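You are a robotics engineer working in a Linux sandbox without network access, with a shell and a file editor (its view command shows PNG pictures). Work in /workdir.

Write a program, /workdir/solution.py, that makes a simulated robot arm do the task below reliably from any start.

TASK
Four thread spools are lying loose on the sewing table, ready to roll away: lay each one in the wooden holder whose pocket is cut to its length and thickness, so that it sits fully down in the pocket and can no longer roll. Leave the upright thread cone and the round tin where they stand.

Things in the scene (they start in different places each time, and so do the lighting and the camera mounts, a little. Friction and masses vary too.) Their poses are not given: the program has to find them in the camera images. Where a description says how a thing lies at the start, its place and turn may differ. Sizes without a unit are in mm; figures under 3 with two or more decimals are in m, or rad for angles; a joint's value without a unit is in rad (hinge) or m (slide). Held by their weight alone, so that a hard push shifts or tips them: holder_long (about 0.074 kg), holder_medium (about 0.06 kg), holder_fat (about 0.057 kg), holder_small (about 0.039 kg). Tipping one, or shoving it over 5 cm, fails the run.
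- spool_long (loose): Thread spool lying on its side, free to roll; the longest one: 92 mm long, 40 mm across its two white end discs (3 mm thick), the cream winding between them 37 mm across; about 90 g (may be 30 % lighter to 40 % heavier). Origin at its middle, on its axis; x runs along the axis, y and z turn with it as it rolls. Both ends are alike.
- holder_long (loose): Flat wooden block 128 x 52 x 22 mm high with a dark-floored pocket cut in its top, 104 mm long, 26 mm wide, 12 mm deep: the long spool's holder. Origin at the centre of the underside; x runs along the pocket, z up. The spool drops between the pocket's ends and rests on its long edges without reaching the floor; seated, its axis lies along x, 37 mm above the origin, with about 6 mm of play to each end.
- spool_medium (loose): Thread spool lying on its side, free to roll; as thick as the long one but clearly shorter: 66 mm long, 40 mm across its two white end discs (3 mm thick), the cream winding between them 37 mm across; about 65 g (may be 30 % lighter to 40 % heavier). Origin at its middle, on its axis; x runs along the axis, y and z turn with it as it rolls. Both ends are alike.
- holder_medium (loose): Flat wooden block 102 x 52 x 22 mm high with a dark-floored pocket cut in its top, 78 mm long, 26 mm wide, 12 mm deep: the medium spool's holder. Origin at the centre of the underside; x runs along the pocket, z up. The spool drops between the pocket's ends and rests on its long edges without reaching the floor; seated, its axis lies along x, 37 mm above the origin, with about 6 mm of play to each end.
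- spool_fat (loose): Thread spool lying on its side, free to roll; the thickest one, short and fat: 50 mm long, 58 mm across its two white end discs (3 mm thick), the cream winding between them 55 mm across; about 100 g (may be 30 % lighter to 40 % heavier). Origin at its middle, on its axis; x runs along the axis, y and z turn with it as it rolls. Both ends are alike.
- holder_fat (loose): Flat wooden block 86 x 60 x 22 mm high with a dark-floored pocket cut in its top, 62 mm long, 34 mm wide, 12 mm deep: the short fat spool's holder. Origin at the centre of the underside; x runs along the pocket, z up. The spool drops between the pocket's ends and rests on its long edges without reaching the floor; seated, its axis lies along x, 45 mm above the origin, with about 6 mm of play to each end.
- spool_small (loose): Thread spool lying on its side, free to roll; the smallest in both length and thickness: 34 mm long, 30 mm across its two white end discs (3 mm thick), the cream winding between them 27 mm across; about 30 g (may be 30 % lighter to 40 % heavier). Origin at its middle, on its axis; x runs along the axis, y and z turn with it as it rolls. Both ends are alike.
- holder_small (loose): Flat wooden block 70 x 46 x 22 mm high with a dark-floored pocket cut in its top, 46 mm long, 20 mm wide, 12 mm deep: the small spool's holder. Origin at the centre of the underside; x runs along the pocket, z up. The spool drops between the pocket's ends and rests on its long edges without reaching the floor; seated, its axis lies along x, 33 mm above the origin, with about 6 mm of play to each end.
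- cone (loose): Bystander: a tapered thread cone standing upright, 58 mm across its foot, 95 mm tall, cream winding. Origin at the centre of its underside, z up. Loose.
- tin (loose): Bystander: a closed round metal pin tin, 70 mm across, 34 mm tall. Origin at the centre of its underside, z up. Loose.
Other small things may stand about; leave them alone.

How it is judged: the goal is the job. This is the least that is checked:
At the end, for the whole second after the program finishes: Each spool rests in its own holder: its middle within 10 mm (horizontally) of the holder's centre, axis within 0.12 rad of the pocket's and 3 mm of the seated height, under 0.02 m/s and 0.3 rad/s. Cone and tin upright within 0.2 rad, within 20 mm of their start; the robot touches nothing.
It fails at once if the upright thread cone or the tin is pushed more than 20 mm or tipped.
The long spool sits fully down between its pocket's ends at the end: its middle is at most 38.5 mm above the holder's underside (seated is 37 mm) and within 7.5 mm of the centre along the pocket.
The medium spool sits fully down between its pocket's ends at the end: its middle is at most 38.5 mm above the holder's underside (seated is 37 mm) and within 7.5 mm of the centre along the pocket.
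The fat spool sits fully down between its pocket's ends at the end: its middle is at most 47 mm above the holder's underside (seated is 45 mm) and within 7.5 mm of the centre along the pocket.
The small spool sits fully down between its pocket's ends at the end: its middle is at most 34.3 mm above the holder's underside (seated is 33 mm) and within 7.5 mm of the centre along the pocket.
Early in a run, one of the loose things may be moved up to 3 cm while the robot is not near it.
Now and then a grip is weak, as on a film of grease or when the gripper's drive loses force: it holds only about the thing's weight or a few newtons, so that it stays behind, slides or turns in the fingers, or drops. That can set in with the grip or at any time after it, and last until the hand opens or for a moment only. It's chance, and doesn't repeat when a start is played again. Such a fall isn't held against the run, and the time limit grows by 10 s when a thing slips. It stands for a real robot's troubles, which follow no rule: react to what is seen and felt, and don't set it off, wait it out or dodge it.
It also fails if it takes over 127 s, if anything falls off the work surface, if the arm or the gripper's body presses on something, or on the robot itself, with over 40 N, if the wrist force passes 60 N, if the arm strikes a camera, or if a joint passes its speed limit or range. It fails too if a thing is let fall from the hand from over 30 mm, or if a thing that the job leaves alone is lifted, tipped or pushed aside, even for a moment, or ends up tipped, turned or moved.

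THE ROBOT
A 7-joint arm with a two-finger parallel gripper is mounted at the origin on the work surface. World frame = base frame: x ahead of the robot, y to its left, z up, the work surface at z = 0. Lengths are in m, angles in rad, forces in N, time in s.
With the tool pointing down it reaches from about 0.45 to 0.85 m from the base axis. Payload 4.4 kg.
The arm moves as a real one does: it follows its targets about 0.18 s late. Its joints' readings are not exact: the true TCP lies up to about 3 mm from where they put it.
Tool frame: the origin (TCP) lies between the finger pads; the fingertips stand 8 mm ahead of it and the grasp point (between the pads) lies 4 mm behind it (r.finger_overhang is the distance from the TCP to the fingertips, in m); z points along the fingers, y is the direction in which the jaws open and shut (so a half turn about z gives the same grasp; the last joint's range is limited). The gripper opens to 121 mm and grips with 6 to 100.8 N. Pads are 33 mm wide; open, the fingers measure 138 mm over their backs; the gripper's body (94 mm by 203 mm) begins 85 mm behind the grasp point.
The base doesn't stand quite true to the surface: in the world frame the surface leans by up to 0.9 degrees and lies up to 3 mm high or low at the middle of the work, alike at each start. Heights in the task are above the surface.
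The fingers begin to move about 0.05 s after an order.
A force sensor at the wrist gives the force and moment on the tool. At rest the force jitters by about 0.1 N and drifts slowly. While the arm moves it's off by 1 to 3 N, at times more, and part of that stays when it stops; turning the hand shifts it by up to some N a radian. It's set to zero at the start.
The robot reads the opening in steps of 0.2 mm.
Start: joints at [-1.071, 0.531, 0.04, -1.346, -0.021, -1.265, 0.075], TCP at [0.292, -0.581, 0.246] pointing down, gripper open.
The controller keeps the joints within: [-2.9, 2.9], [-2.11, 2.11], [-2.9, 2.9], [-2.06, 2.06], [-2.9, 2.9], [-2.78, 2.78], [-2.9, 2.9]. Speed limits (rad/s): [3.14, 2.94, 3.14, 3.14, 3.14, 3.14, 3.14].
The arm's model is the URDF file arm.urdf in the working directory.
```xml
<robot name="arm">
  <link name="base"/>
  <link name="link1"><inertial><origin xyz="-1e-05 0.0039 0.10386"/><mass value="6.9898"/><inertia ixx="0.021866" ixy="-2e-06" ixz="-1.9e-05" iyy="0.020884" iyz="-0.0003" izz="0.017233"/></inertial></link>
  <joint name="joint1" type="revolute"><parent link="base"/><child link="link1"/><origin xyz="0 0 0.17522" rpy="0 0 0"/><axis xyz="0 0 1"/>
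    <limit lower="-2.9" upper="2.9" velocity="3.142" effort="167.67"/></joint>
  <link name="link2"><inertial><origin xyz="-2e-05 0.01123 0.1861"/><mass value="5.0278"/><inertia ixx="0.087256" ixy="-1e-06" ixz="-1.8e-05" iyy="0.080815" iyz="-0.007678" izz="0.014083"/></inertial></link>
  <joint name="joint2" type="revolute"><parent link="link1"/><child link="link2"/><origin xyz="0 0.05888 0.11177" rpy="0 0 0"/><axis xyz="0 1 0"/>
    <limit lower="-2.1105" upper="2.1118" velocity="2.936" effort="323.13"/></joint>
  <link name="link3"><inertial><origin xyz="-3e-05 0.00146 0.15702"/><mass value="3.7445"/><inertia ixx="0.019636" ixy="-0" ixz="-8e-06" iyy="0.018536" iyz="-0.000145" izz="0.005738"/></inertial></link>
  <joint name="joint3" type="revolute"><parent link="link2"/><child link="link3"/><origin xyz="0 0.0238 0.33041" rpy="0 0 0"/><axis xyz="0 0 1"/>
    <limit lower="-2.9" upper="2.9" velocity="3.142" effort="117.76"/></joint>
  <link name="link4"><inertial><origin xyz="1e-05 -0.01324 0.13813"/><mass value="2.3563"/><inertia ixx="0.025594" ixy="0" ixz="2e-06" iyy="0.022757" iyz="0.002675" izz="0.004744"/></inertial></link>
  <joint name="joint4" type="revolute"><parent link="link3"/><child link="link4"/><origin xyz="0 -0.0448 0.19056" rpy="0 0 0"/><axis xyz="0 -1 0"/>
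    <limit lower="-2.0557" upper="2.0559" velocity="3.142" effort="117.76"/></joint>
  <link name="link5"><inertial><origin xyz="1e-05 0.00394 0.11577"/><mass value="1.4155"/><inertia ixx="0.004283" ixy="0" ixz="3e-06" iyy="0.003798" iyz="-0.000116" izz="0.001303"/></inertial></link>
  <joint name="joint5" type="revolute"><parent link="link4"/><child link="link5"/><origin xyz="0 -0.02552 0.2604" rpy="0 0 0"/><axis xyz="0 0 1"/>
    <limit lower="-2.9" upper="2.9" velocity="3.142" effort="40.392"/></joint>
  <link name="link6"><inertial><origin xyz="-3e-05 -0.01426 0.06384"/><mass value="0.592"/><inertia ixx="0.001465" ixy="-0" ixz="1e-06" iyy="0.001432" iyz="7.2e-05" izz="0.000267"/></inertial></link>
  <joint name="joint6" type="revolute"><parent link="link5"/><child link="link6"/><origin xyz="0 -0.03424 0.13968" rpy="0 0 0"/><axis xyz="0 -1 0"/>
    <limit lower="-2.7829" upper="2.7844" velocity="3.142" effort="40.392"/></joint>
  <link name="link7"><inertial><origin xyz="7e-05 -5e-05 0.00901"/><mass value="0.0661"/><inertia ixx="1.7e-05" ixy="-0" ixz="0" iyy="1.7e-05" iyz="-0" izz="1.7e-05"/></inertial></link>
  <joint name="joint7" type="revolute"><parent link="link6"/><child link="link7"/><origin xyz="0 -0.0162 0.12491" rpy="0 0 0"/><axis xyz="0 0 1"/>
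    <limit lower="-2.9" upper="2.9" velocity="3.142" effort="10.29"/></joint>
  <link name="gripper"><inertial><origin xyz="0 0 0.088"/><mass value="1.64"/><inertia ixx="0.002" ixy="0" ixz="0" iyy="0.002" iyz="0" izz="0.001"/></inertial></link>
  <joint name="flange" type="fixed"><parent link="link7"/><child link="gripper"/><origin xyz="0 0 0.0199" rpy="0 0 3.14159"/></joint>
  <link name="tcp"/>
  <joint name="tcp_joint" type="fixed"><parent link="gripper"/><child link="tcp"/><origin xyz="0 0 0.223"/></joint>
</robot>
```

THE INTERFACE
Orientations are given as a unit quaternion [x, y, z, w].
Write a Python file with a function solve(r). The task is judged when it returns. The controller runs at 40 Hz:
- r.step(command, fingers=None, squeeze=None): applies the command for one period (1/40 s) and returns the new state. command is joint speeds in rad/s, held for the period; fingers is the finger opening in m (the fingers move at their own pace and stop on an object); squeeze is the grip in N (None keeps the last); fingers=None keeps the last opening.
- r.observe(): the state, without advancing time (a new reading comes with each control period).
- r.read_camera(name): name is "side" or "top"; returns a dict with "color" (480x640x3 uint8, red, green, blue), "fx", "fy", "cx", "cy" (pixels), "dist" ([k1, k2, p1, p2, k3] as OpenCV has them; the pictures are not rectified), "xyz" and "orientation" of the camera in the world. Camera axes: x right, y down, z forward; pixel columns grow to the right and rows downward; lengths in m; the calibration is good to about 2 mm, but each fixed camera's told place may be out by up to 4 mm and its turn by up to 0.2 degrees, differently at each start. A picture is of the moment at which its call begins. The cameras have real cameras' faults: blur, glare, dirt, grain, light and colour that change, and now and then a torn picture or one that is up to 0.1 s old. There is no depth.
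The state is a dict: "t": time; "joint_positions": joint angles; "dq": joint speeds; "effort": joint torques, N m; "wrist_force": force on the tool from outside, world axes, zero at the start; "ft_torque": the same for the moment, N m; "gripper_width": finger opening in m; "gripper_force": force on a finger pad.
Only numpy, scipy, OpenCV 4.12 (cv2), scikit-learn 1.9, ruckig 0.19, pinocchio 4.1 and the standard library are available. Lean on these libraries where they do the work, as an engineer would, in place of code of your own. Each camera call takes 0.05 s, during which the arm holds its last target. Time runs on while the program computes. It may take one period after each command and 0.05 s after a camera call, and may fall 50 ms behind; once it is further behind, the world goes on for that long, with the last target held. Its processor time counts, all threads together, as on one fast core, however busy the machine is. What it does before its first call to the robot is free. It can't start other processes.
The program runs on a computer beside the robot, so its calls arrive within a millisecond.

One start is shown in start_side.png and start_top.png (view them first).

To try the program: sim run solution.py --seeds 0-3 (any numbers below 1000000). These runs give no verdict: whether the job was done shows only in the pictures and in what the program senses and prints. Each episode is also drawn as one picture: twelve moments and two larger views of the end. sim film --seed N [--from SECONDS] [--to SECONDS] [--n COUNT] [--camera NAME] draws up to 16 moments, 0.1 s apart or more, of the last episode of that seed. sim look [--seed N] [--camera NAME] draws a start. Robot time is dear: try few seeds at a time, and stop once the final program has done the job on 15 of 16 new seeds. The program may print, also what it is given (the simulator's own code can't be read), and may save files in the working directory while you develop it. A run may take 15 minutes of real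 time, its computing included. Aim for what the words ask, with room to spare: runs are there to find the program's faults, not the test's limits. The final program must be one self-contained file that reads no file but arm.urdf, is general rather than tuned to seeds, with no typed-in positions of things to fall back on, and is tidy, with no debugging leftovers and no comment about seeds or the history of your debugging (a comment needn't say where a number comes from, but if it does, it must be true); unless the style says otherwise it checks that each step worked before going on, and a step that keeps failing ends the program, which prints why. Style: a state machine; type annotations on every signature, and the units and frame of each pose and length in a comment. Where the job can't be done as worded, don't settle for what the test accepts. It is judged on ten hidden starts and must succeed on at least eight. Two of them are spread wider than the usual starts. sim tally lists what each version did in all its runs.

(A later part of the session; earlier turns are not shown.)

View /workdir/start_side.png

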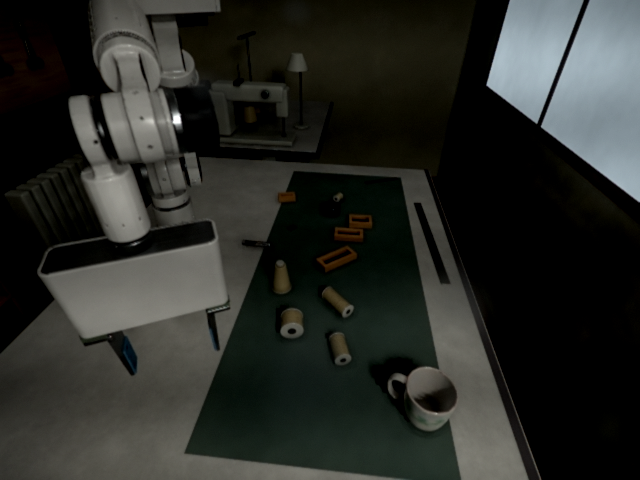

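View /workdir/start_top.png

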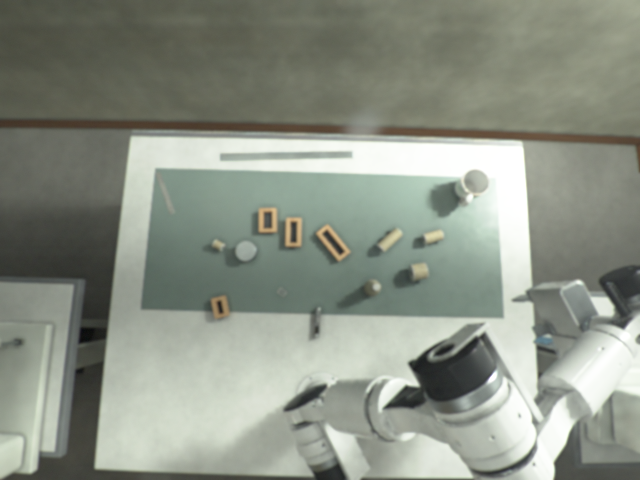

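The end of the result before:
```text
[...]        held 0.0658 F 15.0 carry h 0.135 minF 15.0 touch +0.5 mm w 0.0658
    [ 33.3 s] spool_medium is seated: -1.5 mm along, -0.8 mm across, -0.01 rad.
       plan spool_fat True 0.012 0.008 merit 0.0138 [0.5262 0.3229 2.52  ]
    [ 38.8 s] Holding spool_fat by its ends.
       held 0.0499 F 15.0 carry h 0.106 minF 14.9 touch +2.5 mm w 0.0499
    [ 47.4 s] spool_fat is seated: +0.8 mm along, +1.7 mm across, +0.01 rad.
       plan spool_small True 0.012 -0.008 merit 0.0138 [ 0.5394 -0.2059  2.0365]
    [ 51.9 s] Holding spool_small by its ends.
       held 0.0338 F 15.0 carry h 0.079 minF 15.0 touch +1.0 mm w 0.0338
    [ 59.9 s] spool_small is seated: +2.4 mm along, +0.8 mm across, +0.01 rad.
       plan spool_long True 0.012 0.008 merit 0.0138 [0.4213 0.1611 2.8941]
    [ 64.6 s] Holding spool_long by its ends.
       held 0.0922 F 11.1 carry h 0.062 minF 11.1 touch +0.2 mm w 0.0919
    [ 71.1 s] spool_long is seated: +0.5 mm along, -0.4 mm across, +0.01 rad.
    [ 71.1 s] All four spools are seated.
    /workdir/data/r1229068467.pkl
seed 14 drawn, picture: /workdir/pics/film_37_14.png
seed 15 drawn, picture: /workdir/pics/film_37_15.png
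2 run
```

```bash
cd /workdir; sim run solution.py --seeds 100-107 | grep -v "Holding .* ends"
```

```text
seed 100: ran (83.86 s, 6.38 s of it while the program computed)
  peaks (forces smoothed over 0.04 s; joint_speed as a share of its limit): {'wrist_N': 4.25, 'joint_speed': 0.53}
  printed:
    [ 19.6 s] spool_long is not seated: -7.1 mm along, -0.3 mm across, +0.00 rad.
    [ 33.8 s] spool_medium is seated: +2.0 mm along, +1.5 mm across, -0.00 rad.
    [ 47.1 s] spool_fat is seated: +2.5 mm along, +0.9 mm across, +0.03 rad.
    [ 59.9 s] spool_small is seated: +0.8 mm along, -0.4 mm across, -0.02 rad.
    [ 71.3 s] spool_long is not seated: +3.9 mm along, -0.1 mm across, -0.01 rad.
    [ 82.6 s] spool_long is seated: -1.2 mm along, -0.4 mm across, +0.01 rad.
    [ 82.6 s] All four spools are seated.
seed 101: ran (68.38 s, 6.15 s of it while the program computed)
  peaks (forces smoothed over 0.04 s; joint_speed as a share of its limit): {'wrist_N': 4.64, 'joint_speed': 0.55}
  printed:
    [ 18.6 s] spool_long is seated: +1.8 mm along, -0.7 mm across, -0.01 rad.
    [ 32.2 s] spool_medium is seated: -0.4 mm along, -0.2 mm across, -0.02 rad.
    [ 38.4 s] spool_fat has slipped out.
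    [ 54.6 s] spool_small is seated: -0.2 mm along, -1.2 mm across, -0.05 rad.
    [ 67.1 s] spool_fat is seated: +2.6 mm along, +0.7 mm across, -0.01 rad.
    [ 67.1 s] All four spools are seated.
seed 102: ran (76.13 s, 5.92 s of it while the program computed)
  peaks (forces smoothed over 0.04 s; joint_speed as a share of its limit): {'wrist_N': 4.32, 'joint_speed': 0.48}
  printed:
    [ 13.3 s] holder_long may have moved.
    [ 26.6 s] spool_long is seated: +1.1 mm along, +1.1 mm across, -0.01 rad.
    [ 39.6 s] spool_medium is seated: +2.9 mm along, +1.8 mm across, +0.03 rad.
    [ 52.4 s] spool_fat is seated: +0.9 mm along, +1.8 mm across, +0.01 rad.
    [ 64.5 s] spool_small is not seated: +4.6 mm along, +0.1 mm across, -0.00 rad.
    [ 74.8 s] spool_small is seated: +0.0 mm along, -0.0 mm across, -0.00 rad.
    [ 74.8 s] All four spools are seated.
seed 103: ran (70.07 s, 5.52 s of it while the program computed)
  peaks (forces smoothed over 0.04 s; joint_speed as a share of its limit): {'wrist_N': 12.28, 'joint_speed': 0.52}
  printed:
    [ 18.1 s] spool_long is seated: -0.7 mm along, +3.6 mm across, -0.02 rad.
    [ 31.0 s] spool_medium is not seated: +7.1 mm along, -2.6 mm across, -0.00 rad.
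    [ 44.1 s] spool_fat is seated: +0.6 mm along, -0.5 mm across, -0.00 rad.
    [ 57.4 s] spool_small is seated: +0.9 mm along, +1.9 mm across, +0.05 rad.
    [ 68.8 s] spool_medium is seated: -2.0 mm along, -2.7 mm across, -0.03 rad.
    [ 68.8 s] All four spools are seated.
seed 104: ran (81.13 s, 5.83 s of it while the program computed)
  peaks (forces smoothed over 0.04 s; joint_speed as a share of its limit): {'wrist_N': 6.45, 'joint_speed': 0.6}
  printed:
    [ 16.7 s] spool_long is not seated: +6.7 mm along, -0.9 mm across, -0.00 rad.
    [ 29.2 s] spool_medium is seated: -0.0 mm along, -2.0 mm across, -0.01 rad.
    [ 42.9 s] spool_fat is seated: -2.7 mm along, -0.3 mm across, +0.01 rad.
    [ 56.9 s] spool_small is not seated: +3.8 mm along, +1.5 mm across, -0.01 rad.
    [ 68.6 s] spool_long is seated: -2.1 mm along, -0.6 mm across, +0.01 rad.
    [ 79.8 s] spool_small is seated: +2.2 mm along, +0.8 mm across, -0.02 rad.
    [ 79.8 s] All four spools are seated.
seed 105: ran (62.56 s, 5.23 s of it while the program computed)
  peaks (forces smoothed over 0.04 s; joint_speed as a share of its limit): {'wrist_N': 4.44, 'joint_speed': 0.47}
  printed:
    [ 19.0 s] spool_long is seated: +1.4 mm along, +1.3 mm across, -0.00 rad.
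    [ 32.7 s] spool_fat is seated: +1.7 mm along, -0.3 mm across, +0.01 rad.
    [ 48.5 s] spool_small is seated: +3.0 mm along, -1.5 mm across, -0.07 rad.
    [ 61.3 s] spool_medium is seated: -0.2 mm along, +1.1 mm across, -0.03 rad.
    [ 61.3 s] All four spools are seated.
seed 106: ran (61.88 s, 5.68 s of it while the program computed)
  peaks (forces smoothed over 0.04 s; joint_speed as a share of its limit): {'wrist_N': 3.99, 'joint_speed': 0.53}
  printed:
    [ 18.9 s] spool_long is seated: +0.3 mm along, +0.3 mm across, +0.00 rad.
    [ 31.4 s] spool_fat is seated: +0.4 mm along, +0.2 mm across, +0.01 rad.
    [ 36.7 s] Holding spool_small by its sides.
    [ 45.7 s] spool_small is seated: +2.1 mm along, +0.2 mm across, +0.01 rad.
    [ 60.6 s] spool_medium is seated: -0.2 mm along, +0.3 mm across, +0.03 rad.
    [ 60.6 s] All four spools are seated.
seed 107: ran (76.4 s, 6.77 s of it while the program computed)
  peaks (forces smoothed over 0.04 s; joint_speed as a share of its limit): {'wrist_N': 4.4, 'joint_speed': 0.54}
  printed:
    [ 11.3 s] holder_long may have moved.
    [ 21.7 s] spool_long is seated: +1.7 mm along, -0.4 mm across, -0.00 rad.
    [ 36.7 s] spool_medium is seated: +2.7 mm along, -3.7 mm across, -0.05 rad.
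    [ 50.9 s] spool_fat is not seated: -5.6 mm along, +0.1 mm across, +0.00 rad.
    [ 62.9 s] spool_small is seated: +1.1 mm along, -0.2 mm across, +0.01 rad.
    [ 75.1 s] spool_fat is seated: -0.5 mm along, +0.4 mm across, -0.00 rad.
    [ 75.1 s] All four spools are seated.
seed 100 drawn, picture: /workdir/pics/film_45_100.png
seed 101 drawn, picture: /workdir/pics/film_45_101.png
seed 102 drawn, picture: /workdir/pics/film_45_102.png
seed 103 drawn, picture: /workdir/pics/film_45_103.png
seed 104 drawn, picture: /workdir/pics/film_45_104.png
seed 105 drawn, picture: /workdir/pics/film_45_105.png
seed 106 drawn, picture: /workdir/pics/film_45_106.png
seed 107 drawn, picture: /workdir/pics/film_45_107.png
8 run
```

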